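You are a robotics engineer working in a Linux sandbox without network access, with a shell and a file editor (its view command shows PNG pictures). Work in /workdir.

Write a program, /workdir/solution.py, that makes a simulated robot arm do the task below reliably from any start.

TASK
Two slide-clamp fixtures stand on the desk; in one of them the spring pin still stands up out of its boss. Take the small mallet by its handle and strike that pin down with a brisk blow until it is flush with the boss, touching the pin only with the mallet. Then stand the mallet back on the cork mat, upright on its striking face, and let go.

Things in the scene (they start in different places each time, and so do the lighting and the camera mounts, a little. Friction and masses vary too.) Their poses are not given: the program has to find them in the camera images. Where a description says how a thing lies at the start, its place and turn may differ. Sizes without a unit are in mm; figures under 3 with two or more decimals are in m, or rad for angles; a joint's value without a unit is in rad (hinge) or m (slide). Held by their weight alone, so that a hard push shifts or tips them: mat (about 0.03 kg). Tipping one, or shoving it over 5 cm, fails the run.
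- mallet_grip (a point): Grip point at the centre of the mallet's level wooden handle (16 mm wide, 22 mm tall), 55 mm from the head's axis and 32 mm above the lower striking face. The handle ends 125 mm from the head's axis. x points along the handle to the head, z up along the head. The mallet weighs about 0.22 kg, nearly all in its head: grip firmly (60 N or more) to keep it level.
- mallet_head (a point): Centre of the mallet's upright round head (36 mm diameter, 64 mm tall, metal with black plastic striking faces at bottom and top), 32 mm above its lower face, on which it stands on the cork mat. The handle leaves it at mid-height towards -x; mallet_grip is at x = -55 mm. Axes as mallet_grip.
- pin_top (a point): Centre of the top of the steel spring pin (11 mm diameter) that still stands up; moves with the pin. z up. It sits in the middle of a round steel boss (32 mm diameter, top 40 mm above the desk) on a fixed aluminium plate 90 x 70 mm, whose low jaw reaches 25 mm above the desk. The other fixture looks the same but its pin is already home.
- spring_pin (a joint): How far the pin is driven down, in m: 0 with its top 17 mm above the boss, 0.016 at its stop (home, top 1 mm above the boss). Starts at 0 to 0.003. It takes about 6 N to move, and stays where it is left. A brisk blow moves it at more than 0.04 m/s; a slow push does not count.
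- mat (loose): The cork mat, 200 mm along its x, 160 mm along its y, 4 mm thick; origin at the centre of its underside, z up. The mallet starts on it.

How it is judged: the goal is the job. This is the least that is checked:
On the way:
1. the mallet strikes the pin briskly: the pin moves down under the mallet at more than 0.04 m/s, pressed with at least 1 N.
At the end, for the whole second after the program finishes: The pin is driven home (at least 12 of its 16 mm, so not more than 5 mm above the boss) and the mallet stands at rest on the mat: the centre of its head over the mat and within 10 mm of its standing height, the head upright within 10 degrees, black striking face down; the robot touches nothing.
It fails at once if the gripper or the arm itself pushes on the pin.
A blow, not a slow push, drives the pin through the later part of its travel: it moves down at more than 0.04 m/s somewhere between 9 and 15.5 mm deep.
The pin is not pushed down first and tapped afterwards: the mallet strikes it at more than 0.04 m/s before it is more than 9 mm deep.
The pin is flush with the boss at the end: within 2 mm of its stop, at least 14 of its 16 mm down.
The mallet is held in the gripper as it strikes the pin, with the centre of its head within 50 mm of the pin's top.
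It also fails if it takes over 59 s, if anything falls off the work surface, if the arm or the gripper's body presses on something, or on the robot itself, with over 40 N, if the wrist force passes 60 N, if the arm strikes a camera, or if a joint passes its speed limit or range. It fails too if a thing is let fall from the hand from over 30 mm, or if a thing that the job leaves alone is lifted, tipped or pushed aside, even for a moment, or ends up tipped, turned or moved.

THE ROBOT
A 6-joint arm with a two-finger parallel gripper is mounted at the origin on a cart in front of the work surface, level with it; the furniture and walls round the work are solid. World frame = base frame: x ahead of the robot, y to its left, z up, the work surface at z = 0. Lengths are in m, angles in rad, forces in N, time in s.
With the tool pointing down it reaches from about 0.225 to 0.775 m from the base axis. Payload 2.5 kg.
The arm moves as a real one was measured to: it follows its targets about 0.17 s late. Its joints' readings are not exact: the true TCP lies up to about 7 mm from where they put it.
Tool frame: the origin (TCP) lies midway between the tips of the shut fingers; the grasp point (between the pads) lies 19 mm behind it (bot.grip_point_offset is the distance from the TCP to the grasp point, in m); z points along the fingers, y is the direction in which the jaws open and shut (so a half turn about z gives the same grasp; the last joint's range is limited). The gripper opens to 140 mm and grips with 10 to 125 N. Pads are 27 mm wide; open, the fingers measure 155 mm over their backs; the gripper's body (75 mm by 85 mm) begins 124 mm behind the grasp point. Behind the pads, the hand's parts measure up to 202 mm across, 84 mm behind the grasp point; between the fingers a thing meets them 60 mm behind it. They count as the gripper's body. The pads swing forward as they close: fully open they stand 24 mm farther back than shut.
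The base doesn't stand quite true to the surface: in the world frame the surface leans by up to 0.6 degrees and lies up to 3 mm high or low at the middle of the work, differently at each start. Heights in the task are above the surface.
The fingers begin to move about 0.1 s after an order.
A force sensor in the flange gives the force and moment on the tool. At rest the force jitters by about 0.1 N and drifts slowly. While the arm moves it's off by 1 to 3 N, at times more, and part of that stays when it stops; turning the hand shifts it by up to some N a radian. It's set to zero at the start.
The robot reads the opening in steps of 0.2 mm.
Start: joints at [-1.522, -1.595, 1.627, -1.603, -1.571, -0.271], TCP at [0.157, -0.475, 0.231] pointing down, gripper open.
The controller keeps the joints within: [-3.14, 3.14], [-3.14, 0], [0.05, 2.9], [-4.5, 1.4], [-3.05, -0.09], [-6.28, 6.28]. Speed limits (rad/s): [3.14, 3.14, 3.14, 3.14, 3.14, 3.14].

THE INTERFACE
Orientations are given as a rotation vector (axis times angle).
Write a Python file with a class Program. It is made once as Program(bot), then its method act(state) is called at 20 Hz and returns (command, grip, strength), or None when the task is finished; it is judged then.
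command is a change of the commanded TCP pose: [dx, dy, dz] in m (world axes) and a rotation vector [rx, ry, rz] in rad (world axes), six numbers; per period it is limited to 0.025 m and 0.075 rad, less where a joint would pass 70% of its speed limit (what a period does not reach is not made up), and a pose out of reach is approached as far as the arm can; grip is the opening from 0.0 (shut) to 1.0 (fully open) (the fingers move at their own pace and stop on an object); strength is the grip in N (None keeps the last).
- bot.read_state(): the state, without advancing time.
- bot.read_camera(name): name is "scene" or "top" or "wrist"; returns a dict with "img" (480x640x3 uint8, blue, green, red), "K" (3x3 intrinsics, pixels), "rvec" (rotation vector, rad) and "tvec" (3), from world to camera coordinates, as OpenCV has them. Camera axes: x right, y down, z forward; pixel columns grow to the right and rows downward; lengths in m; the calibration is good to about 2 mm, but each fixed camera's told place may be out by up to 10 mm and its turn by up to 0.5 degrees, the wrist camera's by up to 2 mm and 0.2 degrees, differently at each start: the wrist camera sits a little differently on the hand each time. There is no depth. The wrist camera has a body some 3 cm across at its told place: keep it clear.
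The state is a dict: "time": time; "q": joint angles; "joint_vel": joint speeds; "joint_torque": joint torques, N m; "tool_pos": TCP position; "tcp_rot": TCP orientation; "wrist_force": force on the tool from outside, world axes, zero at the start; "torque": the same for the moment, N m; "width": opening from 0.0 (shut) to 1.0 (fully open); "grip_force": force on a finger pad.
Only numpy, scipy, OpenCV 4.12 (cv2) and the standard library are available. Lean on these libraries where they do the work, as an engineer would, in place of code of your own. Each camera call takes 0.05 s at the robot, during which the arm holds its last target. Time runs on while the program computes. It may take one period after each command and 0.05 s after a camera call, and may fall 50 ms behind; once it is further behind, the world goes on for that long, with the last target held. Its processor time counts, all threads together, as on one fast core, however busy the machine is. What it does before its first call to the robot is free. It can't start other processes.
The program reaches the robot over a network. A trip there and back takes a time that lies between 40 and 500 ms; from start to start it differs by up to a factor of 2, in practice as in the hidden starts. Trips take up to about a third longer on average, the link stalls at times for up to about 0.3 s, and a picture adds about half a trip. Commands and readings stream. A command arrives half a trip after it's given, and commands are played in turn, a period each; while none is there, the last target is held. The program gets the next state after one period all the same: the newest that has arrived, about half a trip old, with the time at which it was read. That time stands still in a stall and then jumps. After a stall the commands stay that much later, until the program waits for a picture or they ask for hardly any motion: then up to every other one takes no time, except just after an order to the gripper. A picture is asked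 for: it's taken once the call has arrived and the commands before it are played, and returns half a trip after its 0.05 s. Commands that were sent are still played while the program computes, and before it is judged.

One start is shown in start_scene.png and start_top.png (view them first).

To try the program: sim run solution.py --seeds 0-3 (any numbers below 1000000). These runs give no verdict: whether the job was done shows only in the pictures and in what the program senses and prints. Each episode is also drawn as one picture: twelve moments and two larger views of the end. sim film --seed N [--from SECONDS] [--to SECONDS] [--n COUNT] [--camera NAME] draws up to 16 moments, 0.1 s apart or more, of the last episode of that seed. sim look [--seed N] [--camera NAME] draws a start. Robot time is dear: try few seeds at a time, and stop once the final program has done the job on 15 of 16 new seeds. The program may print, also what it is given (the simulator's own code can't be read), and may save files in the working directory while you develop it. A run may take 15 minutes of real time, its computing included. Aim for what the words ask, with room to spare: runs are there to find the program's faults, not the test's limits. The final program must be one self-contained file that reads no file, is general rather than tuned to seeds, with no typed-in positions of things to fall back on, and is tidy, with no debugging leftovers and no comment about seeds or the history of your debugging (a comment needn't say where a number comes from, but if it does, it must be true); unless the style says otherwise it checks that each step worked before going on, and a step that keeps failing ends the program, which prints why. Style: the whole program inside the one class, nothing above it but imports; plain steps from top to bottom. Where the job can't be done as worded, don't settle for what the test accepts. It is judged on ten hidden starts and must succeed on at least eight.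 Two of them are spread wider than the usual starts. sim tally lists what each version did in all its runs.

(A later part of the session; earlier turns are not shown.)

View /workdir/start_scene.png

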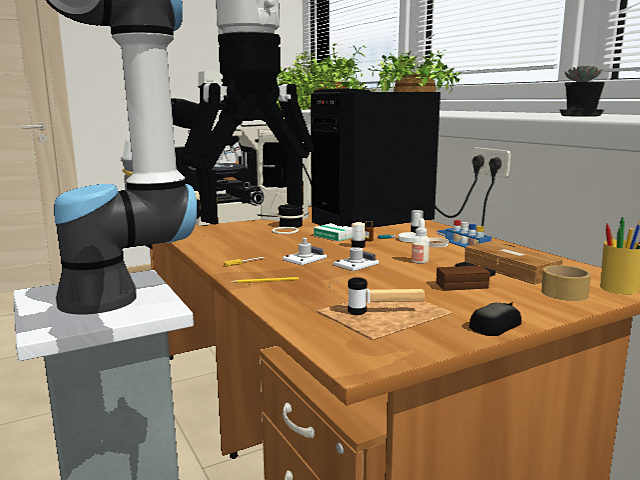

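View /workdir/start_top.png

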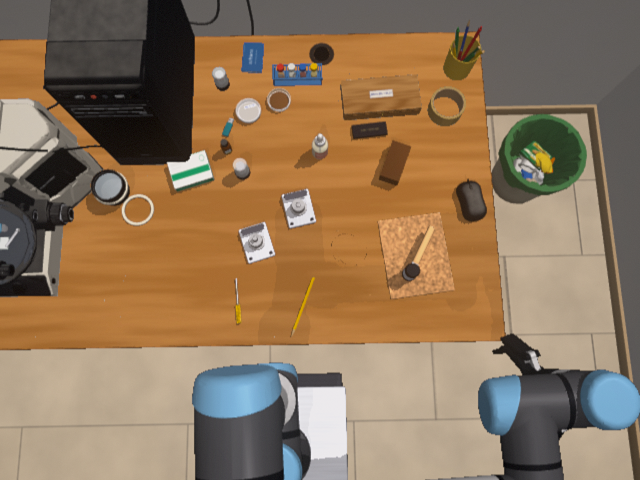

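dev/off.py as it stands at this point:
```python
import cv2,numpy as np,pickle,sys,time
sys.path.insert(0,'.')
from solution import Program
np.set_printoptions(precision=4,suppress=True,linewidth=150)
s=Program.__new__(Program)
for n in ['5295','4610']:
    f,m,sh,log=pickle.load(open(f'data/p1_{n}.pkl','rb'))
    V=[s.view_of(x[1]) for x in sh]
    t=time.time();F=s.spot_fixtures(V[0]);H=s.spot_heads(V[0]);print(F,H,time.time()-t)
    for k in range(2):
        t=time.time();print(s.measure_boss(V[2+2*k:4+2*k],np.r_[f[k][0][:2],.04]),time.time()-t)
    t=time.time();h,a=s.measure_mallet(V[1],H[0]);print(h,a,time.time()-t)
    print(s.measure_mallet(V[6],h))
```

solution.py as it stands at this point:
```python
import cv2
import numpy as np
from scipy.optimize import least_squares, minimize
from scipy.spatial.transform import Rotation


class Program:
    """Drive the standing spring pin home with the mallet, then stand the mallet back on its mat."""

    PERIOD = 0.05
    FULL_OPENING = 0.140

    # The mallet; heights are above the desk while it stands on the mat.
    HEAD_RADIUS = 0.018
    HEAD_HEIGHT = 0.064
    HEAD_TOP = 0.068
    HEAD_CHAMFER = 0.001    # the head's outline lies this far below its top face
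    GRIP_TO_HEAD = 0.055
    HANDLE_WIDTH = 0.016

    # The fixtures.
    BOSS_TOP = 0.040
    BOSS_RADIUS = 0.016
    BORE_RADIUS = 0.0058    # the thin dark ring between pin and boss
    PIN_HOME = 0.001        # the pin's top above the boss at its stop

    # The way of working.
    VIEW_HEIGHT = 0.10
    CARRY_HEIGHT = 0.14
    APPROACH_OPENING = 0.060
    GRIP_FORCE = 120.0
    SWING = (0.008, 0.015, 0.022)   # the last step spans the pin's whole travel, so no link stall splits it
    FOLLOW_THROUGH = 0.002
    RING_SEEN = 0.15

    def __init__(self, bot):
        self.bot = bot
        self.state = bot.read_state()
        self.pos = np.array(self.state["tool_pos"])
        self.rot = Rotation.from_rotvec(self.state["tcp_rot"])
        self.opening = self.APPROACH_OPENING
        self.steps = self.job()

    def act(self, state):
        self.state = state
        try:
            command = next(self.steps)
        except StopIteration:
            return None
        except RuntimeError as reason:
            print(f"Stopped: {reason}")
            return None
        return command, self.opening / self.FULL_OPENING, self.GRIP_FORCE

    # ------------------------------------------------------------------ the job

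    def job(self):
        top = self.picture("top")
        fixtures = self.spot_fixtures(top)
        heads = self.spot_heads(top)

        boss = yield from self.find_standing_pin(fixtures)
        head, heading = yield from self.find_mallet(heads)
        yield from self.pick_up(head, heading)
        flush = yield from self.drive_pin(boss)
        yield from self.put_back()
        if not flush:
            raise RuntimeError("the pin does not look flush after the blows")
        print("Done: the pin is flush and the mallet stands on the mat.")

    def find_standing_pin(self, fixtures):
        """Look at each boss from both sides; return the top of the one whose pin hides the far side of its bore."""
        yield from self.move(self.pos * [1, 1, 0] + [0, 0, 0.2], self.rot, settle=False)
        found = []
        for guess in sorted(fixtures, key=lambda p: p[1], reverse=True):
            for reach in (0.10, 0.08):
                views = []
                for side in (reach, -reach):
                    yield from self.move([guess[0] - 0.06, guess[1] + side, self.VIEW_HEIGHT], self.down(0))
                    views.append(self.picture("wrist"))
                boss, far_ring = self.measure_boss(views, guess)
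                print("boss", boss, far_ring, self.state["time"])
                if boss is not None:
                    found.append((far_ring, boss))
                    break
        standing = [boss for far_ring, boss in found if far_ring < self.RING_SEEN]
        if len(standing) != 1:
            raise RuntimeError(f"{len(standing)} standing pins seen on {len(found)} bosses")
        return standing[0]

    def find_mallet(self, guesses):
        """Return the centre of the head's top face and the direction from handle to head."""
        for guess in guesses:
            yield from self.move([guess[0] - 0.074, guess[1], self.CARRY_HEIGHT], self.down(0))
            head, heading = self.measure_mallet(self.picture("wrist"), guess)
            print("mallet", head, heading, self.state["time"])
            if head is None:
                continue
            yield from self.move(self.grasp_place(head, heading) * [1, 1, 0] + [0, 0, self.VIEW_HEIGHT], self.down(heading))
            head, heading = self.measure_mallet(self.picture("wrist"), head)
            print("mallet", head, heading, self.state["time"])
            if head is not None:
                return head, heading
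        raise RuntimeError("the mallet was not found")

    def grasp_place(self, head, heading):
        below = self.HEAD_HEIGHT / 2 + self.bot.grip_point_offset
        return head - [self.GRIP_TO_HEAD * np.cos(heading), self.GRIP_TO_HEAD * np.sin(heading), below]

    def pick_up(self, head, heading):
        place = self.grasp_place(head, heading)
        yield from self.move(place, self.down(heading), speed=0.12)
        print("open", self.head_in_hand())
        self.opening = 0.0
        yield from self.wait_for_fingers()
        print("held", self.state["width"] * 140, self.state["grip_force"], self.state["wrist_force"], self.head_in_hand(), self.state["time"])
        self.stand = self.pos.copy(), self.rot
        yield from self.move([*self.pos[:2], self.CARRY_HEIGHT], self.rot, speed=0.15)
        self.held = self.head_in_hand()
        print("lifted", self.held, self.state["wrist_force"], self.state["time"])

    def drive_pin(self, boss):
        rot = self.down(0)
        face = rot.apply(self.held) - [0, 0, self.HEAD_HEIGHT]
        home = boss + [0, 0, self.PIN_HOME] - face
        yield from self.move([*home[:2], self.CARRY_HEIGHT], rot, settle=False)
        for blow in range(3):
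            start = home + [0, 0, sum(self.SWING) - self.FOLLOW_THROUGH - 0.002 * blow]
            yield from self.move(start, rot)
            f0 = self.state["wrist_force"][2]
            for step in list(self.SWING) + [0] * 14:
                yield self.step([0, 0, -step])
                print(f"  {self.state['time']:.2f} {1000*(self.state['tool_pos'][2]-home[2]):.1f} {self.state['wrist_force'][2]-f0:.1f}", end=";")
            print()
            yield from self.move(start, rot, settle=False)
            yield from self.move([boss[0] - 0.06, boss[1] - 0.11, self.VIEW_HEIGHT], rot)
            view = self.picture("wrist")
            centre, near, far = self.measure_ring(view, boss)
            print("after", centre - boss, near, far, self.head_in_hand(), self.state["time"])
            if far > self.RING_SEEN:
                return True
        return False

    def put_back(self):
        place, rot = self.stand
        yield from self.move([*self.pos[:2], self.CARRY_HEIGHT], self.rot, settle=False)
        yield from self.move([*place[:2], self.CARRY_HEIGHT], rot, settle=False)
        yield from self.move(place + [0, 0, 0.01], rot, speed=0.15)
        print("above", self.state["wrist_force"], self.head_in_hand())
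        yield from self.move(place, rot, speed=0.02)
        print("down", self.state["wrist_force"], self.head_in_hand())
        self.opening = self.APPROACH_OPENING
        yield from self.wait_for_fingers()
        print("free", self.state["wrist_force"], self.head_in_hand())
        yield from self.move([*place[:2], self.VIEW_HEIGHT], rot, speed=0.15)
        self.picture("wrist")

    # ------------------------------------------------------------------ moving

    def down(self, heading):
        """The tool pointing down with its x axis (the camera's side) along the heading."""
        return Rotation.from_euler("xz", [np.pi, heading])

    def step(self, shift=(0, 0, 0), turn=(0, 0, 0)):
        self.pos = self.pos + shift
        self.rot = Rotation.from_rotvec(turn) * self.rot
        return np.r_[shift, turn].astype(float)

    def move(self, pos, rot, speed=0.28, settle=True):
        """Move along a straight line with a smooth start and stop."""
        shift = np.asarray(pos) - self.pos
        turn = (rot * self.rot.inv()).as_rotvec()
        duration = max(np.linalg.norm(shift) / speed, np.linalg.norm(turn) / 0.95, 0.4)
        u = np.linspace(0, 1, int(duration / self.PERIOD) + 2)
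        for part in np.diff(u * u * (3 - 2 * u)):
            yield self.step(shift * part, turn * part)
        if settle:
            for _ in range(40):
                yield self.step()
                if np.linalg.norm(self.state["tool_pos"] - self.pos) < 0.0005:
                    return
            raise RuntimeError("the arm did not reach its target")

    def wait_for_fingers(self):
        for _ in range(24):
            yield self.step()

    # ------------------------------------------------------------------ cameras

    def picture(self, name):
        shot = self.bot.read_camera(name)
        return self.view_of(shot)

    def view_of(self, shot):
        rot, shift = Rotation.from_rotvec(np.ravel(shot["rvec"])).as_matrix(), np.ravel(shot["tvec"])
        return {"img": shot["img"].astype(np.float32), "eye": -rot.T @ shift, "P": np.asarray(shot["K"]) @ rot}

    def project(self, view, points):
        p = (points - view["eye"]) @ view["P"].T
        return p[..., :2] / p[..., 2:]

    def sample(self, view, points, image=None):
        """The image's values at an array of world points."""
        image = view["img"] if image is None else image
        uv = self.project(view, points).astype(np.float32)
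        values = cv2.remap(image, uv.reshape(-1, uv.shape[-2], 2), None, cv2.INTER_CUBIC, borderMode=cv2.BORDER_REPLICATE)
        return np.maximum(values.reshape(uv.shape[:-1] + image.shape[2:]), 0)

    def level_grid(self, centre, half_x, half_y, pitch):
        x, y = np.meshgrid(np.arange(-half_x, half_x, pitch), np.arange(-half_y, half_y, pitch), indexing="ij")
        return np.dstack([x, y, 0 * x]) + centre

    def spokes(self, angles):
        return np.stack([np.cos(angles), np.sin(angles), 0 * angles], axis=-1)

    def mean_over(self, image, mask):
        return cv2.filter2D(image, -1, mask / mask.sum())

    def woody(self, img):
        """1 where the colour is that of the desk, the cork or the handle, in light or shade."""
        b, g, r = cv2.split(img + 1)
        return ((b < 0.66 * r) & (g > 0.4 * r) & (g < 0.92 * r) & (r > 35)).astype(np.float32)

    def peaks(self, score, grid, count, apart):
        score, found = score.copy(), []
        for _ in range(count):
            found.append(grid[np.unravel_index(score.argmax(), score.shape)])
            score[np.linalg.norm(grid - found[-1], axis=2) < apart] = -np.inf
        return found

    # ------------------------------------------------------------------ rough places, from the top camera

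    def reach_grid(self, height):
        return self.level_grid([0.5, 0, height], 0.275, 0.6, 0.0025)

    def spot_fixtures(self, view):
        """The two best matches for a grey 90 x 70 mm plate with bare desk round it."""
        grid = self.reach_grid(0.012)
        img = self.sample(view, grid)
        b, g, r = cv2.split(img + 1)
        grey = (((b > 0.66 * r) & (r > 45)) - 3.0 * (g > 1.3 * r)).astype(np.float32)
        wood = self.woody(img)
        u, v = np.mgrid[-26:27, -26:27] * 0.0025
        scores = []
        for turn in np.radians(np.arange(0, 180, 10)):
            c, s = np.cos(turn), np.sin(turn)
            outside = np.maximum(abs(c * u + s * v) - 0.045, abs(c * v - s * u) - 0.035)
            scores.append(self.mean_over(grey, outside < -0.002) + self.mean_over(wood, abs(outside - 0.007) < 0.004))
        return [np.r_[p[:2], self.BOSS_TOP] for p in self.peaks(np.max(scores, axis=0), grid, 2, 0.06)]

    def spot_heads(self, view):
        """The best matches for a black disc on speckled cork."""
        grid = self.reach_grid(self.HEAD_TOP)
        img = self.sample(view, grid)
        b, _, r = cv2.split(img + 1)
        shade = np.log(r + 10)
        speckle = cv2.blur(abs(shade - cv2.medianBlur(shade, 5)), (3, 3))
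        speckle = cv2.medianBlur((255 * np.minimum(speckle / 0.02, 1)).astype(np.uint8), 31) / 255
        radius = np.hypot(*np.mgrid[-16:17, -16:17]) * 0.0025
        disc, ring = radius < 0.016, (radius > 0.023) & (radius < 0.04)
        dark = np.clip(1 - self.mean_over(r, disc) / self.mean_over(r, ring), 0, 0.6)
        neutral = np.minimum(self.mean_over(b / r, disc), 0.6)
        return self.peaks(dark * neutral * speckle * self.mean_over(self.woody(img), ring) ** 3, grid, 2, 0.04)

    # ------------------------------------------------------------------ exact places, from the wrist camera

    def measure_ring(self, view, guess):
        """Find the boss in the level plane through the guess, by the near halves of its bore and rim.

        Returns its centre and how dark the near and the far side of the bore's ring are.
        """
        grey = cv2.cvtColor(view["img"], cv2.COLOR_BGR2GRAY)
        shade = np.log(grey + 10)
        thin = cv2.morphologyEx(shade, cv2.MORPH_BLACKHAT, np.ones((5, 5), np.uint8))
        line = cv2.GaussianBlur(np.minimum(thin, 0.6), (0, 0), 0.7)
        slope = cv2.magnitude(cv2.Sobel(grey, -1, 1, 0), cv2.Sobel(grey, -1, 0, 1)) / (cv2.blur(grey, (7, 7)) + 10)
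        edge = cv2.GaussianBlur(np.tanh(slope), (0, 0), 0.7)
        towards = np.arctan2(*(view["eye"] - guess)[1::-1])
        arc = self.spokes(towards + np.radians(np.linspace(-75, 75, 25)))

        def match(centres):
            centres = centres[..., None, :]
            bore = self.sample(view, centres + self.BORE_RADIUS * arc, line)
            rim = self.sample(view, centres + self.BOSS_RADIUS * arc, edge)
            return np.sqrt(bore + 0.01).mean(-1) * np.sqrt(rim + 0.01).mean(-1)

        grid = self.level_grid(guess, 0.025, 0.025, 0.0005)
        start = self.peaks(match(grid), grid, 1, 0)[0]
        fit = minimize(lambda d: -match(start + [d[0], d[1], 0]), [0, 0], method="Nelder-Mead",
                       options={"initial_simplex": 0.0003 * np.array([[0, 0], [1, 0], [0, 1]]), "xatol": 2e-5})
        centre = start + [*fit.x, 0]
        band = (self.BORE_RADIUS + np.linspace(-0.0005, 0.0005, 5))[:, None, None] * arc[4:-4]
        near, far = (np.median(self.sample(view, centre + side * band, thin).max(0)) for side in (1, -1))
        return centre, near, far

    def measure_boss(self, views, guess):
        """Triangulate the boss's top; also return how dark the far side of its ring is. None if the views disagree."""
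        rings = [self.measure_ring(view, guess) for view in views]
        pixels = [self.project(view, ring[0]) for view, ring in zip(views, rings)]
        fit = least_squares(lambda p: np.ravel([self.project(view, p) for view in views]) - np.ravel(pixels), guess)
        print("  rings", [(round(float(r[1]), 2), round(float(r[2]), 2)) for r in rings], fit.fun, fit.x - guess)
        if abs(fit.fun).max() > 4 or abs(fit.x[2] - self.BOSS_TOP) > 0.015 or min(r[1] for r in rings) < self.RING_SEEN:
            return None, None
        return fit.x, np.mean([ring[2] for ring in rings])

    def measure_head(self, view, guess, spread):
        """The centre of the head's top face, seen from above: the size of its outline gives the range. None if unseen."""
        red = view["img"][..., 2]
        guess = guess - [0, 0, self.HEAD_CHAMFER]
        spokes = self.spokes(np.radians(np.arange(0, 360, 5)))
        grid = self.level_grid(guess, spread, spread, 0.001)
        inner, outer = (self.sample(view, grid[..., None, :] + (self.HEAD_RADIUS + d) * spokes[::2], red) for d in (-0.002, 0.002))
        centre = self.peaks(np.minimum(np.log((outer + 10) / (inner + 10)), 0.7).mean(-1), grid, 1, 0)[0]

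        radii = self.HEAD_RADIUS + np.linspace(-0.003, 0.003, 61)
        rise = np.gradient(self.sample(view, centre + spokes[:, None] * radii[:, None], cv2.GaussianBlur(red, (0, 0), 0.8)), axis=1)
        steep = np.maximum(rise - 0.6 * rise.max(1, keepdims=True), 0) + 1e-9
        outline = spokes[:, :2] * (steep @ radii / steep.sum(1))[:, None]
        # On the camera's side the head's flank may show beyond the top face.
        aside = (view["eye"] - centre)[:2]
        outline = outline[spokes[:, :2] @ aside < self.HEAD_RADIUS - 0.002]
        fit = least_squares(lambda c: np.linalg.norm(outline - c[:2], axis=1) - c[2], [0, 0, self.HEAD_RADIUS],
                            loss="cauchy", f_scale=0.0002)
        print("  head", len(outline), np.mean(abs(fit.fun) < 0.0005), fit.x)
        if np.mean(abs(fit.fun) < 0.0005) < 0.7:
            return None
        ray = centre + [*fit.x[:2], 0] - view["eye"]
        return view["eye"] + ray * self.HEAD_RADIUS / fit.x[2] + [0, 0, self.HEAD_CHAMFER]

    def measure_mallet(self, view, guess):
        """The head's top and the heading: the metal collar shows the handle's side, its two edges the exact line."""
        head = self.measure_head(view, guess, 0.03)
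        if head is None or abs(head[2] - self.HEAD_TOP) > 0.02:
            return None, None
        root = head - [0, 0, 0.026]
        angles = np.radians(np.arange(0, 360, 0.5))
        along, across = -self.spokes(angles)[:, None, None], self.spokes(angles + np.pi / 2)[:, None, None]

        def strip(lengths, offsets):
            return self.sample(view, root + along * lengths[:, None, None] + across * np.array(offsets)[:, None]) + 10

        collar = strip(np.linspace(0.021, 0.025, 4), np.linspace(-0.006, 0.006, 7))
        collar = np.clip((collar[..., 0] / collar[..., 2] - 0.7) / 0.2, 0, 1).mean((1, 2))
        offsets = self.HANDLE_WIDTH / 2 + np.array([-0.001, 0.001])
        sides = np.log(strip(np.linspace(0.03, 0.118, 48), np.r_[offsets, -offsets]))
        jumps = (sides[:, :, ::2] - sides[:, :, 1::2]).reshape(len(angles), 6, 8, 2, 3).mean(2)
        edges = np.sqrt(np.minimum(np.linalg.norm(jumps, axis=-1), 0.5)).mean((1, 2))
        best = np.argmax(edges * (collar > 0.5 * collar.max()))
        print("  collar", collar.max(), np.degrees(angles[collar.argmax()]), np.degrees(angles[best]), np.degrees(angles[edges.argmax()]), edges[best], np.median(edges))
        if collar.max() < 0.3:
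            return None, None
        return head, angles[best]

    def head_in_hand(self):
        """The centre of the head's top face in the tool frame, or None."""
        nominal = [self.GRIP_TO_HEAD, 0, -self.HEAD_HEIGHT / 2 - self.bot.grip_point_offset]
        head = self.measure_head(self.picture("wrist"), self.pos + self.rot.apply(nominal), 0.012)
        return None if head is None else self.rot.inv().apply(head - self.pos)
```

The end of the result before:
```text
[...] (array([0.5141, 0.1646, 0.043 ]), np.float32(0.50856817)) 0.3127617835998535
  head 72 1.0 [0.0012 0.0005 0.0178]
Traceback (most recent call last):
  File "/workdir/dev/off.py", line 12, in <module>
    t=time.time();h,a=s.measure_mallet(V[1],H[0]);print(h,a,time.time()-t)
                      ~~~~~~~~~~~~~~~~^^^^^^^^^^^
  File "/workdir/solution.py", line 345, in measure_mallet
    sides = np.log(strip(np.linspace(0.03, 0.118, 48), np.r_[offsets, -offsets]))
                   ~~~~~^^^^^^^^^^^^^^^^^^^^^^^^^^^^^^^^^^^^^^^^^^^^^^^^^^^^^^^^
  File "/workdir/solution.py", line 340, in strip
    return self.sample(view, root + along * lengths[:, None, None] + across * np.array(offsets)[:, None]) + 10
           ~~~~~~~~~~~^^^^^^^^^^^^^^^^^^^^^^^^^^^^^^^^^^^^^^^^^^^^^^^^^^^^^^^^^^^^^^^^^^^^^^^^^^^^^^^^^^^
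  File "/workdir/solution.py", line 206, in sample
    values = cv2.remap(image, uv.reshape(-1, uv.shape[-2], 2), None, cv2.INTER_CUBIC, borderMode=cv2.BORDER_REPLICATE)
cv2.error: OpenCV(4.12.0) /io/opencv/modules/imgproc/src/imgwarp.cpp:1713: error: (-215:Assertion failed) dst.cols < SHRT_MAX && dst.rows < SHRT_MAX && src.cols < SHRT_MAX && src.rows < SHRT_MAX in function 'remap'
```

```bash
cd /workdir; sed -i 's/uv.reshape(-1, uv.shape\[-2\], 2)/uv.reshape(len(uv), -1, 2)/' solution.py; python3 dev/off.py
```

```text
[array([ 0.5925, -0.035 ,  0.04  ]), array([0.51  , 0.1675, 0.04  ])] [array([ 0.5075, -0.22  ,  0.068 ]), array([ 0.7725, -0.2525,  0.068 ])] 0.650956392288208
  rings [(0.37, 0.0), (0.42, 0.01)] [ 0.0001 -0.6627 -0.0001  0.6623] [ 0.005  -0.005   0.0058]
(array([ 0.5975, -0.04  ,  0.0458]), np.float32(0.005705745)) 0.3076350688934326
  rings [(0.83, 0.53), (0.91, 0.49)] [-0.     -0.2081  0.      0.208 ] [ 0.0041 -0.0029  0.003 ]
(array([0.5141, 0.1646, 0.043 ]), np.float32(0.50856817)) 0.24707555770874023
  head 72 1.0 [0.0012 0.0005 0.0178]
  collar 0.6209397 334.5 328.0 328.0 0.52411735 0.17619872
[ 0.5186 -0.2315  0.0639] 5.724679946541401 0.13767242431640625
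  head 50 1.0 [0.0004 0.0009 0.0182]
  collar 0.50093454 325.0 329.0 329.0 0.68716794 0.19071199
(array([ 0.5185, -0.2316,  0.0673]), np.float64(5.742133239061344))
[array([0.53 , 0.115, 0.04 ]), array([ 0.5875, -0.035 ,  0.04  ])] [array([ 0.4275, -0.3375,  0.068 ]), array([ 0.7725, -0.2725,  0.068 ])] 0.6974906921386719
  rings [(0.72, 0.47), (0.92, 0.48)] [ 0.     -0.6623 -0.      0.6619] [0.0094 0.0102 0.0023]
(array([0.5369, 0.1252, 0.0423]), np.float32(0.47899064)) 0.3395359516143799
  rings [(0.62, 0.01), (0.62, 0.01)] [ 0.     -0.9698 -0.      0.9692] [0.0075 0.0086 0.0041]
(array([ 0.595 , -0.0264,  0.0441]), np.float32(0.0070119947)) 0.24674463272094727
  head 55 0.9636363636363636 [ 0.0003 -0.0003  0.0179]
  collar 0.61583996 103.0 98.0 98.0 0.5689563 0.18460748
[ 0.4357 -0.3327  0.065 ] 1.710422666954443 0.11734271049499512
  head 59 1.0 [-0.0002  0.0001  0.0181]
  collar 0.7858986 103.0 98.0 98.0 0.6058679 0.20044504
(array([ 0.4365, -0.3325,  0.0663]), np.float64(1.710422666954443))
```

```bash
cd /workdir; cat > dev/tail.py <<'E'


import pickle
np.set_printoptions(precision=4,suppress=True,linewidth=200)
_Base=Program
class Program(_Base):
    def __init__(s,bot):
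        s.shots=[]; s.log=[]; super().__init__(bot)
    def view_of(s,shot):
        s.shots.append((shot,s.state,s.pos.copy(),s.rot.as_rotvec())); return super().view_of(shot)
    def act(s,st):
        s.log.append((st,s.pos.copy()))
        r=super().act(st)
        if r is None:
            n='data/r_%d.pkl'%int(s.shots[0][0]['K'][0][0]*1000); print(n); pickle.dump((s.shots,s.log),open(n,'wb'))
        return r
E
cat solution.py dev/tail.py > dev/rec.py; sim run dev/rec.py --seeds 12
```

```text
seed 12: ran (29.52 s, 0.07 s of it while the program computed)
  peaks (forces smoothed over 0.04 s; joint_speed as a share of its limit): {'wrist_N': 5.45, 'joint_speed': 0.44}
  printed:
      rings [(0.8, 0.43), (0.93, 0.51)] [ 0.0001  0.2207 -0.0001 -0.2209] [ 0.0042 -0.0029  0.0029]
    boss [0.5142 0.1646 0.0429] 0.47112495 5.4
      rings [(0.35, 0.01), (0.33, 0.0)] [ 0.0005  0.7176 -0.0005 -0.7182] [ 0.005  -0.005   0.0057]
    boss [ 0.5975 -0.04    0.0457] 0.0046763653 7.9083
      head 72 1.0 [0.0013 0.0004 0.0179]
      collar 0.56177145 323.0 329.0 329.0 0.56639713 0.16608222
    mallet [ 0.5189 -0.2316  0.0661] 5.742133239061344 9.0833
      head 55 1.0 [0.0007 0.0013 0.0181]
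      collar 0.75 327.5 329.0 329.0 0.572973 0.17624578
    mallet [ 0.5186 -0.2314  0.0674] 5.742133239061344 10.2667
      head 55 1.0 [0.0006 0.0013 0.0182]
    open [ 0.0547  0.     -0.0524]
      head 55 1.0 [0.0006 0.0011 0.0182]
    held 12.311999999999998 117.11455068885698 [-1.1416  0.5562  4.7095] [ 0.0547  0.0002 -0.0524] 12.875
      head 55 1.0 [0.0005 0.0012 0.0181]
    lifted [ 0.0546  0.0001 -0.0515] [ 0.2826 -0.5139 -1.6719] 14.4667
      16.16 43.1 0.1;  16.20 43.0 0.1;  16.24 42.9 0.8;  16.29 41.6 2.1;  16.36 34.4 3.7;  16.40 25.6 0.5;  16.46 13.2 -3.2;  16.51 6.4 3.5;  16.56 2.8 4.9;  16.61 0.8 5.1;  16.65 -0.2 5.4;  16.70 -0.9 5.5;  16.76 -1.4 5.8;  16.81 -1.5 5.4;  16.86 -1.6 5.9;  16.91 -1.7 5.6;  16.95 -1.7 5.9;
      head 54 1.0 [0.0005 0.001  0.0181]
    after [-0.0004  0.0003  0.    ] 0.9606461 0.12671879 [ 0.0546  0.     -0.0518] 18.3583
      19.71 40.8 0.2;  19.76 40.8 0.1;  19.81 40.7 0.8;  19.85 39.5 2.0;  19.91 33.7 3.5;  19.94 27.4 3.0;  19.99 16.0 -1.7;  20.05 6.2 -1.2;  20.10 1.6 -0.8;  20.16 -1.4 -0.0;  20.21 -2.4 5.8;  20.25 -2.9 6.1;  20.31 -3.3 5.8;  20.36 -3.5 5.8;  20.41 -3.6 6.2;  20.46 -3.7 6.0;  20.51 -3.7 5.8;
      head 54 1.0 [0.0005 0.001  0.0181]
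    after [-0.0004  0.0001  0.    ] 1.0470754 0.3971572 [ 0.0546  0.     -0.0518] 21.9083
      head 55 1.0 [0.0004 0.0012 0.0181]
    above [ 0.1869 -1.0724 -1.4253] [ 0.0545  0.0002 -0.0518]
      head 55 1.0 [0.0005 0.0012 0.0182]
    down [-1.4005  0.0293  2.6405] [ 0.0547  0.0002 -0.0524]
      head 55 1.0 [0.0006 0.0013 0.0182]
    free [ 0.2295 -0.4149  0.3966] [ 0.0547 -0.     -0.0523]
    Done: the pin is flush and the mallet stands on the mat.
    data/r_559801.pkl
seed 12 drawn, picture: /workdir/pics/film_4_12.png
1 run
```

```bash
cd /workdir; cat > dev/off2.py <<'E'
import cv2,numpy as np,pickle,sys,time
sys.path.insert(0,'.')
from solution import Program
np.set_printoptions(precision=4,suppress=True,linewidth=150)
s=Program.__new__(Program); rows=[]
for n in ['5295','4610']:
    f,m,sh,log=pickle.load(open(f'data/p1_{n}.pkl','rb'))
    V=[s.view_of(x[1]) for x in sh]; r=[]
    for k in range(2):
        b,_=s.measure_boss(V[2+2*k:4+2*k],np.r_[f[k][0][:2],.04])
        for v in V[2+2*k:4+2*k]:
            r.append(s.sample(v,s.level_grid(b-[0,0,0.028],0.06,0.06,0.00025))[::-1,::-1].clip(0,255).astype(np.uint8))
    rows.append(np.hstack(r))
cv2.imwrite('m.png',np.vstack(rows))
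E
python3 dev/off2.py >/dev/null
```

View /workdir/m.png

View /workdir/pics/film_4_12.png

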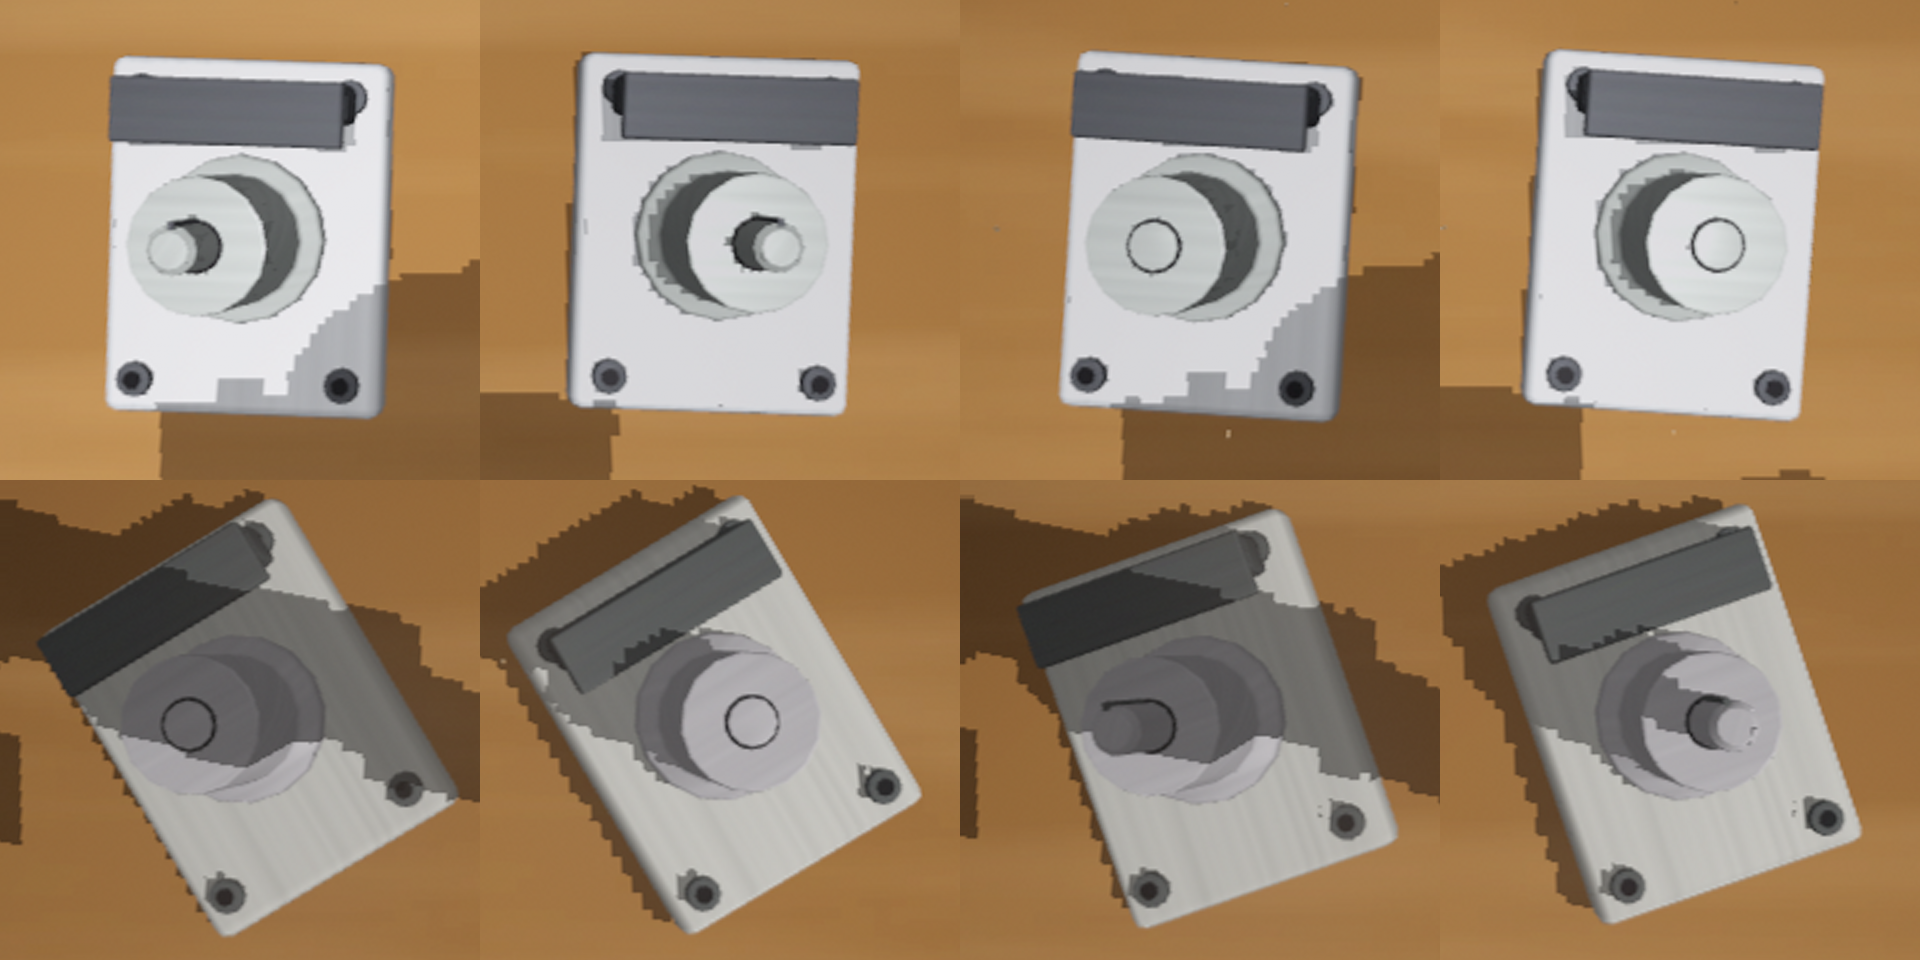

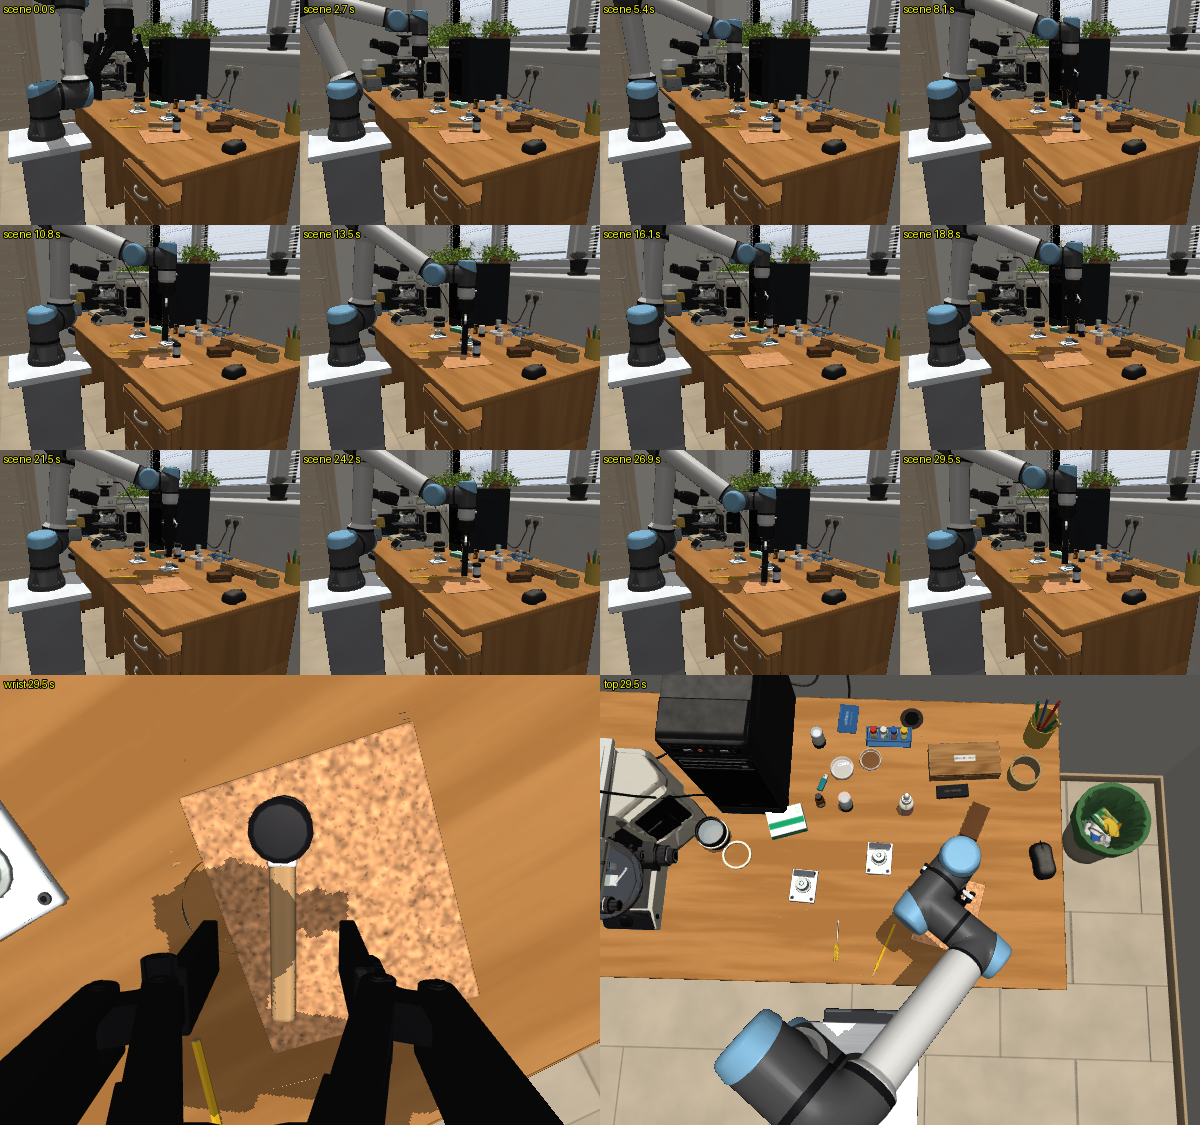

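```bash
cd /workdir; python3 - <<'E'
s=open('solution.py').read()
a=s.index("    def measure_boss("); b=s.index("    def measure_head(")
s=s[:a]+'''    def measure_screws(self, view, boss):
        """The dark sockets of the plate's two uncovered screws, in their level plane below the boss's top."""
        shade = np.log(cv2.GaussianBlur(cv2.cvtColor(view["img"], cv2.COLOR_BGR2GRAY), (0, 0), 0.7) + 10)
        circle = self.spokes(np.radians(np.arange(0, 360, 15)))

        def contrast(centres, inner, outer):
            rings = [self.sample(view, centres[..., None, :] + radius * circle, shade) for radius in (inner, outer)]
            return np.sqrt(np.maximum(rings[1] - rings[0], 0)).mean(-1)

        turns = np.radians(np.arange(0, 360, 1))
        along, across = self.spokes(turns), self.spokes(turns + np.pi / 2)
        middles = boss - [0, 0, self.SCREW_BELOW] + self.SCREW_BEHIND * along
        pairs = np.stack([middles + side * self.SCREW_SPACING / 2 * across for side in (1, -1)], axis=1)
        screws = []
        for rough in pairs[(contrast(pairs, 0.001, 0.003) * contrast(pairs, 0.003, 0.0055)).min(1).argmax()]:
            grid = self.level_grid(rough, 0.002, 0.002, 0.00025)
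            screws.append(self.climb(lambda c: contrast(c, 0.0014, 0.0026), grid))
        return screws

    def triangulate(self, views, points):
        """The point that each view saw in the direction of its given point, and the worst miss in pixels."""
        pixels = np.ravel([self.project(view, point) for view, point in zip(views, points)])
        fit = least_squares(lambda p: np.ravel([self.project(view, p) for view in views]) - pixels, points[0])
        return fit.x, abs(fit.fun).max()

    def measure_boss(self, views, guess):
        """The centre of the boss's top, and how dark the far side of its ring is. None if the views disagree."""
        centres, near, far = zip(*[self.measure_ring(view, guess) for view in views])
        boss, miss = self.triangulate(views, centres)
        if miss > 4 or abs(boss[2] - self.BOSS_TOP) > 0.015 or min(near) < self.RING_SEEN:
            return None, None
        # Joint errors stretch the baseline between the views; the screws' spacing gives the true scale.
        S = [self.measure_screws(view, boss) for view in views]
        screws, misses = zip(*[self.triangulate(views, pair) for pair in zip(*S)])
        scale = self.SCREW_SPACING / np.linalg.norm(screws[0] - screws[1])
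        print("  rings", np.array(near), np.array(far), boss, round(miss, 2), "screws", np.array(misses), round(scale, 4), [round(1000*float(np.linalg.norm(a-b)),2) for a, b in S], np.mean(screws, 0) - boss)
        if max(misses) > 4 or abs(scale - 1) > 0.03:
            return None, None
        eye = np.mean([view["eye"] for view in views], axis=0)
        return eye + (boss - eye) * scale, np.mean(far)

'''+s[b:]
a=s.index("        grid = self.level_grid(guess, 0.025"); b=s.index("        band = ")
s=s[:a]+"        centre = self.climb(match, self.level_grid(guess, 0.025, 0.025, 0.0005))\n"+s[b:]
s=s.replace('''    # ------------------------------------------------------------------ rough''','''    def climb(self, score, grid):
        """The best place on a level grid, refined between the grid's points."""
        start = self.peaks(score(grid), grid, 1, 0)[0]
        fit = minimize(lambda d: -score(start + [d[0], d[1], 0]), [0, 0], method="Nelder-Mead",
                       options={"initial_simplex": 0.0003 * np.array([[0, 0], [1, 0], [0, 1]]), "xatol": 1e-5})
        return start + [*fit.x, 0]

    # ------------------------------------------------------------------ rough''')
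s=s.replace("    PIN_HOME =","    SCREW_SPACING = 0.052\n    SCREW_BEHIND = 0.036    # the uncovered screws lie this far to one side of the boss's axis\n    SCREW_BELOW = 0.027     # and this far below its top\n    PIN_HOME =")
open('solution.py','w').write(s)
E
cat >> dev/off.py <<'E'
sh,log=pickle.load(open('data/r_559801.pkl','rb'))
V=[s.view_of(x[0]) for x in sh]
print(s.measure_boss(V[1:3],np.array([.51,.1675,.04])),s.measure_boss(V[3:5],np.array([.5925,-.035,.04])))
ims=[]
for v in [V[4],V[10],V[12]]:
    ims.append(s.sample(v,s.level_grid(np.array([.5975,-.04,.0457]),0.03,0.03,0.0001))[::-1,::-1].clip(0,255).astype(np.uint8)[:480])
cv2.imwrite('m.png',np.hstack(ims+[sh[10][0]['img']]))
E
python3 dev/off.py | grep -v -e head -e collar
```

View /workdir/m.png

```text
[array([ 0.5925, -0.035 ,  0.04  ]), array([0.51  , 0.1675, 0.04  ])] [array([ 0.5075, -0.22  ,  0.068 ]), array([ 0.7725, -0.2525,  0.068 ])] 0.6746833324432373
  rings [0.3727 0.4245] [0.0043 0.0071] [ 0.5975 -0.04    0.0458] 0.66 screws [0.48   0.5634] 0.9944 [51.83, 52.34] [-0.0358  0.001  -0.0281]
(array([ 0.5975, -0.04  ,  0.0473]), np.float32(0.0057002064)) 0.426682710647583
  rings [0.8291 0.9103] [0.5286 0.4886] [0.5141 0.1646 0.043 ] 0.21 screws [0.1752 0.1144] 0.9908 [52.26, 52.37] [-0.0358  0.0023 -0.0279]
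(array([0.5143, 0.1645, 0.0455]), np.float32(0.50856817)) 0.4373445510864258
[ 0.5186 -0.2315  0.0639] 5.724679946541401 0.15629363059997559
(array([ 0.5185, -0.2316,  0.0673]), np.float64(5.742133239061344))
[array([0.53 , 0.115, 0.04 ]), array([ 0.5875, -0.035 ,  0.04  ])] [array([ 0.4275, -0.3375,  0.068 ]), array([ 0.7725, -0.2725,  0.068 ])] 0.6281094551086426
  rings [0.7211 0.9175] [0.4733 0.4774] [0.5369 0.1252 0.0423] 0.65 screws [0.5955 0.5048] 0.9926 [51.92, 52.49] [-0.0307 -0.0188 -0.0276]
(array([0.537 , 0.125 , 0.0443]), np.float32(0.4753955)) 0.3833189010620117
  rings [0.6204 0.62  ] [0.0079 0.0061] [ 0.595  -0.0264  0.0441] 0.97 screws [0.8633 0.7818] 0.9921 [51.98, 52.53] [-0.0339 -0.0122 -0.0275]
(array([ 0.5951, -0.0265,  0.0462]), np.float32(0.0070119947)) 0.43851351737976074
[ 0.4357 -0.3327  0.065 ] 1.710422666954443 0.14746499061584473
(array([ 0.4365, -0.3325,  0.0663]), np.float64(1.710422666954443))
  rings [0.8048 0.9337] [0.4333 0.5089] [0.5142 0.1646 0.0429] 0.22 screws [0.278  0.2224] 0.9908 [52.37, 52.22] [-0.0358  0.0023 -0.028 ]
  rings [0.3465 0.3283] [0.0051 0.0043] [ 0.5975 -0.04    0.0457] 0.72 screws [0.555  0.7018] 0.9929 [52.36, 51.94] [-0.0358  0.0011 -0.0283]
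(array([0.5143, 0.1645, 0.0455]), np.float32(0.47112495)) (array([ 0.5976, -0.0401,  0.0477]), np.float32(0.0046763653))
```

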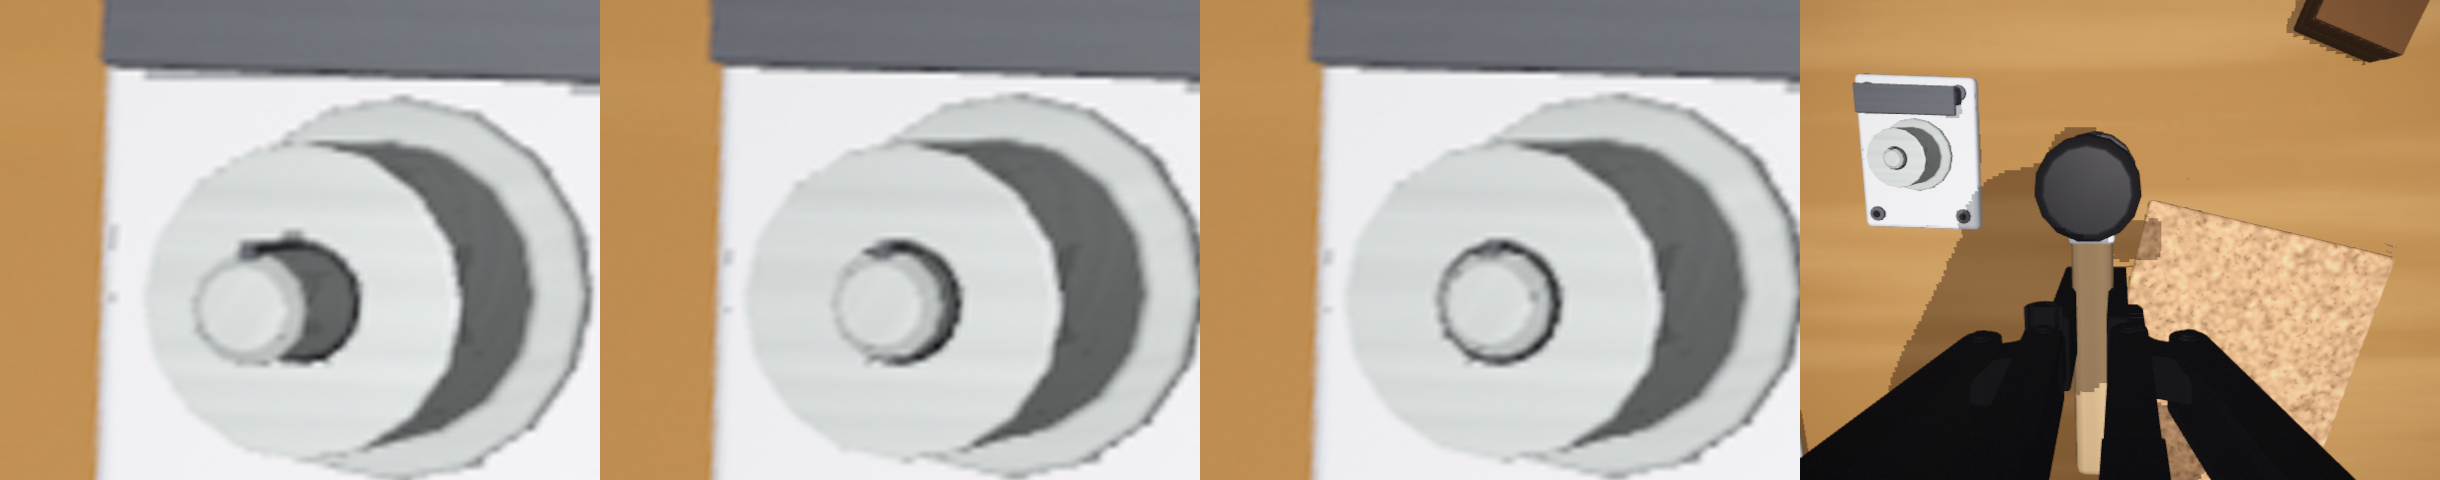

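```bash
cd /workdir; sed -i 's/HEAD_RADIUS = 0.018/HEAD_RADIUS = 0.0175/; s/FOLLOW_THROUGH = 0.002/FOLLOW_THROUGH = 0.003/; s/SCREW_BELOW = 0.027 /SCREW_BELOW = 0.028 /; /print("  head"/d; s/if far > self.RING_SEEN:/if far > self.RING_SEEN and felt > 10:/; s/^            print()$/            print(); felt = self.state["wrist_force"][2] - f0/' solution.py; cat solution.py dev/tail.py > dev/rec.py; sim run dev/rec.py --seeds 12,20,2
```

```text
seed 12: ran (29.27 s, 0.07 s of it while the program computed)
  peaks (forces smoothed over 0.04 s; joint_speed as a share of its limit): {'wrist_N': 17.11, 'joint_speed': 0.45}
  printed:
      rings [0.8048 0.9337] [0.4333 0.5089] [0.5142 0.1646 0.0429] 0.22 screws [0.2461 0.2378] 0.9913 [52.55, 52.33] [-0.0358  0.0023 -0.0281]
    boss [0.5143 0.1645 0.0454] 0.47112495 5.4
      rings [0.3465 0.3283] [0.0051 0.0043] [ 0.5975 -0.04    0.0457] 0.72 screws [0.5055 0.6917] 0.9927 [52.56, 52.1] [-0.0358  0.0011 -0.0283]
    boss [ 0.5976 -0.0401  0.0478] 0.0046763653 7.9083
      collar 0.44917074 329.0 328.5 328.5 0.5134246 0.16515009
    mallet [ 0.5186 -0.2315  0.0744] 5.733406592801373 9.0833
      collar 0.60692745 322.5 328.5 328.5 0.5332959 0.17102179
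    mallet [ 0.5189 -0.2319  0.0744] 5.733406592801373 10.2667
    open [ 0.0547  0.0001 -0.0502]
    held 11.456999999999999 117.36089399186312 [-1.3331  0.6906  4.9869] [ 0.0548  0.0004 -0.0501] 12.875
    lifted [ 0.0547  0.0004 -0.0493] [ 0.1162 -0.2955 -1.9604] 14.3417
      16.02 42.1 -0.3;  16.06 42.0 0.2;  16.11 41.9 0.8;  16.17 40.1 2.6;  16.21 36.0 4.1;  16.25 28.5 3.4;  16.30 17.0 -1.4;  16.37 6.4 3.8;  16.41 2.9 4.6;  16.47 0.1 5.2;  16.52 -1.2 5.3;  16.56 -1.8 5.8;  16.62 -2.3 5.6;  16.66 -2.5 5.9;  16.71 -2.6 6.0;  16.77 -2.7 6.1;  16.82 -2.7 6.3;
    after [-0.0004 -0.0005  0.    ] 1.4016498 1.2930384 [ 0.0547  0.0003 -0.0497] 18.2083
      19.51 39.8 -0.0;  19.54 39.8 0.2;  19.61 39.7 0.9;  19.65 38.5 2.3;  19.71 32.7 3.9;  19.76 22.6 0.7;  19.81 11.7 -2.8;  19.85 5.2 -2.3;  19.91 0.0 -1.1;  19.94 -1.7 -0.7;  19.99 -3.1 11.0;  20.05 -3.4 15.6;  20.10 -3.5 17.1;  20.16 -3.6 18.2;  20.21 -3.7 17.9;  20.25 -3.7 18.5;  20.31 -3.7 18.4;
    after [-0.0004 -0.0005  0.    ] 1.4493828 1.3023673 [ 0.0547  0.0003 -0.0497] 21.7083
    above [ 0.219  -0.6984 -1.4375] [ 0.0546  0.0004 -0.0495]
    down [-1.5925  0.2509  3.7945] [ 0.0547  0.0005 -0.0502]
    free [-0.2315 -0.4497  0.3719] [ 0.0547  0.0002 -0.0501]
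    Done: the pin is flush and the mallet stands on the mat.
    data/r_559801.pkl
seed 20: ran (32.34 s, 0.08 s of it while the program computed)
  peaks (forces smoothed over 0.04 s; joint_speed as a share of its limit): {'wrist_N': 19.24, 'joint_speed': 0.62}
  printed:
      rings [0.8231 0.7253] [0.3936 0.4631] [0.5369 0.1252 0.0421] 0.62 screws [0.7052 0.4933] 0.9914 [52.69, 52.19] [-0.0307 -0.0188 -0.0277]
    boss [0.537  0.125  0.0445] 0.4283259 5.225
      rings [0.5428 0.5332] [0.0048 0.0047] [ 0.5951 -0.0264  0.0441] 0.98 screws [0.906  0.6989] 0.992 [52.72, 52.09] [-0.0339 -0.0121 -0.0276]
    boss [ 0.5951 -0.0266  0.0463] 0.0047749383 7.75
      collar 0.51570565 100.50000000000001 98.0 98.0 0.5852719 0.18847984
    mallet [ 0.4358 -0.3331  0.0752] 1.710422666954443 9.3167
      collar 0.7406005 96.00000000000001 97.5 97.5 0.5468247 0.20795998
    mallet [ 0.4365 -0.332   0.0736] 1.7016960206944713 11.55
    open [ 0.0554  0.0002 -0.05  ]
    held 11.799 117.27298132229407 [ 0.4909 -7.8481  4.3423] [ 0.0553  0.0005 -0.0499] 14.025
    lifted [ 0.0555  0.0004 -0.0491] [ 1.2438 -8.7408 -2.0115] 15.375
      18.18 42.0 0.0;  18.22 41.9 0.2;  18.27 41.3 1.9;  18.32 38.0 3.1;  18.37 31.9 3.8;  18.43 18.8 -1.1;  18.48 9.6 3.7;  18.52 4.2 4.3;  18.57 1.2 5.2;  18.62 -0.5 5.9;  18.68 -1.5 5.8;  18.73 -2.0 6.1;  18.77 -2.3 6.3;  18.82 -2.4 8.2;  18.88 -2.5 8.6;  18.93 -2.5 8.7;  18.98 -2.5 8.9;
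    after [-0.0005 -0.0003  0.    ] 0.99175924 0.8054867 [ 0.0553  0.0005 -0.049 ] 20.375
      21.59 39.8 0.1;  21.65 39.8 -0.1;  21.70 39.2 1.7;  21.75 35.9 3.1;  21.80 28.2 3.4;  21.84 18.7 0.1;  21.90 7.5 -1.3;  21.95 1.8 -1.1;  21.99 -1.0 0.1;  22.05 -2.7 14.2;  22.10 -3.1 17.2;  22.14 -3.2 19.2;  22.19 -3.4 20.5;  22.25 -3.4 20.4;  22.30 -3.4 20.3;  22.35 -3.4 21.0;  22.40 -3.5 21.3;
    after [-0.0005 -0.0003  0.    ] 1.0210975 0.8493691 [ 0.0553  0.0005 -0.049 ] 23.8
    above [ 1.2075 -8.7115 -2.1154] [ 0.0556  0.0004 -0.0494]
    down [ 0.9066 -8.9731  1.154 ] [ 0.0554  0.0004 -0.0499]
    free [ 1.6862 -8.7956  0.7433] [ 0.0554  0.0002 -0.0501]
    Done: the pin is flush and the mallet stands on the mat.
    data/r_559801.pkl
seed 2: ran (31.72 s, 0.07 s of it while the program computed)
  peaks (forces smoothed over 0.04 s; joint_speed as a share of its limit): {'wrist_N': 18.99, 'joint_speed': 0.52}
  printed:
      rings [0.4443 0.4828] [0.006  0.0004] [0.5656 0.1107 0.0428] 0.28 screws [0.0989 0.1111] 0.9926 [52.26, 52.46] [-0.0336  0.0131 -0.0282]
    boss [0.5658 0.1107 0.0449] 0.0032102237 5.2833
      rings [0.8375 0.6657] [0.5494 0.3831] [ 0.5758 -0.0015  0.0421] 0.48 screws [0.2079 0.3224] 0.9928 [52.45, 52.23] [-0.034   0.012  -0.0282]
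    boss [ 0.576  -0.0015  0.0441] 0.4662464 7.6667
      collar 0.5084689 53.5 51.0 51.0 0.6498189 0.19887444
    mallet [ 0.4319 -0.3504  0.0675] 0.8901179185171081 9.3
      collar 0.58777153 46.5 50.5 50.5 0.6279928 0.18834335
    mallet [ 0.4333 -0.3506  0.0677] 0.8813912722571364 10.7917
    open [ 0.0553 -0.0003 -0.0502]
    held 11.799 117.23566522301553 [-2.025   2.4583  4.1475] [ 0.0552  0.0009 -0.0501] 13.3333
    lifted [ 0.0553  0.0006 -0.049 ] [-1.4598  2.0506 -2.2098] 14.7333
      17.70 42.1 -0.3;  17.74 42.0 0.2;  17.80 41.5 1.6;  17.85 38.8 3.1;  17.89 33.4 3.4;  17.95 20.7 -1.0;  18.00 10.8 2.3;  18.04 5.6 4.2;  18.09 1.9 4.7;  18.15 -0.4 4.8;  18.20 -1.5 5.8;  18.25 -2.1 6.1;  18.30 -2.4 6.1;  18.35 -2.5 6.7;  18.40 -2.6 6.9;  18.45 -2.6 7.4;  18.50 -2.6 7.3;
    after [-0.     -0.0005  0.    ] 0.7153195 0.60398567 [ 0.0551  0.0007 -0.049 ] 20.05
      21.28 39.8 -0.1;  21.34 39.8 0.0;  21.39 39.2 1.5;  21.44 35.9 2.8;  21.49 28.2 3.4;  21.53 18.7 -1.1;  21.59 7.5 -2.2;  21.64 1.8 -1.5;  21.68 -0.9 -0.1;  21.74 -2.8 12.0;  21.79 -3.2 16.4;  21.84 -3.4 18.1;  21.89 -3.5 19.9;  21.94 -3.5 19.6;  21.98 -3.6 20.0;  22.04 -3.6 19.9;  22.09 -3.6 20.4;
    after [-0.0001 -0.0004  0.    ] 0.7227495 0.54588115 [ 0.0551  0.0007 -0.049 ] 23.4333
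    above [-1.7123  1.8508 -1.8172] [ 0.0553  0.0006 -0.0496]
    down [-2.3812  2.6931  1.9537] [ 0.0552  0.0007 -0.0502]
    free [-1.5931  2.2719  0.0146] [ 0.0553  0.0005 -0.0502]
    Done: the pin is flush and the mallet stands on the mat.
    data/r_559801.pkl
seed 2 drawn, picture: /workdir/pics/film_7_2.png
seed 12 drawn, picture: /workdir/pics/film_7_12.png
seed 20 drawn, picture: /workdir/pics/film_7_20.png
3 run
```

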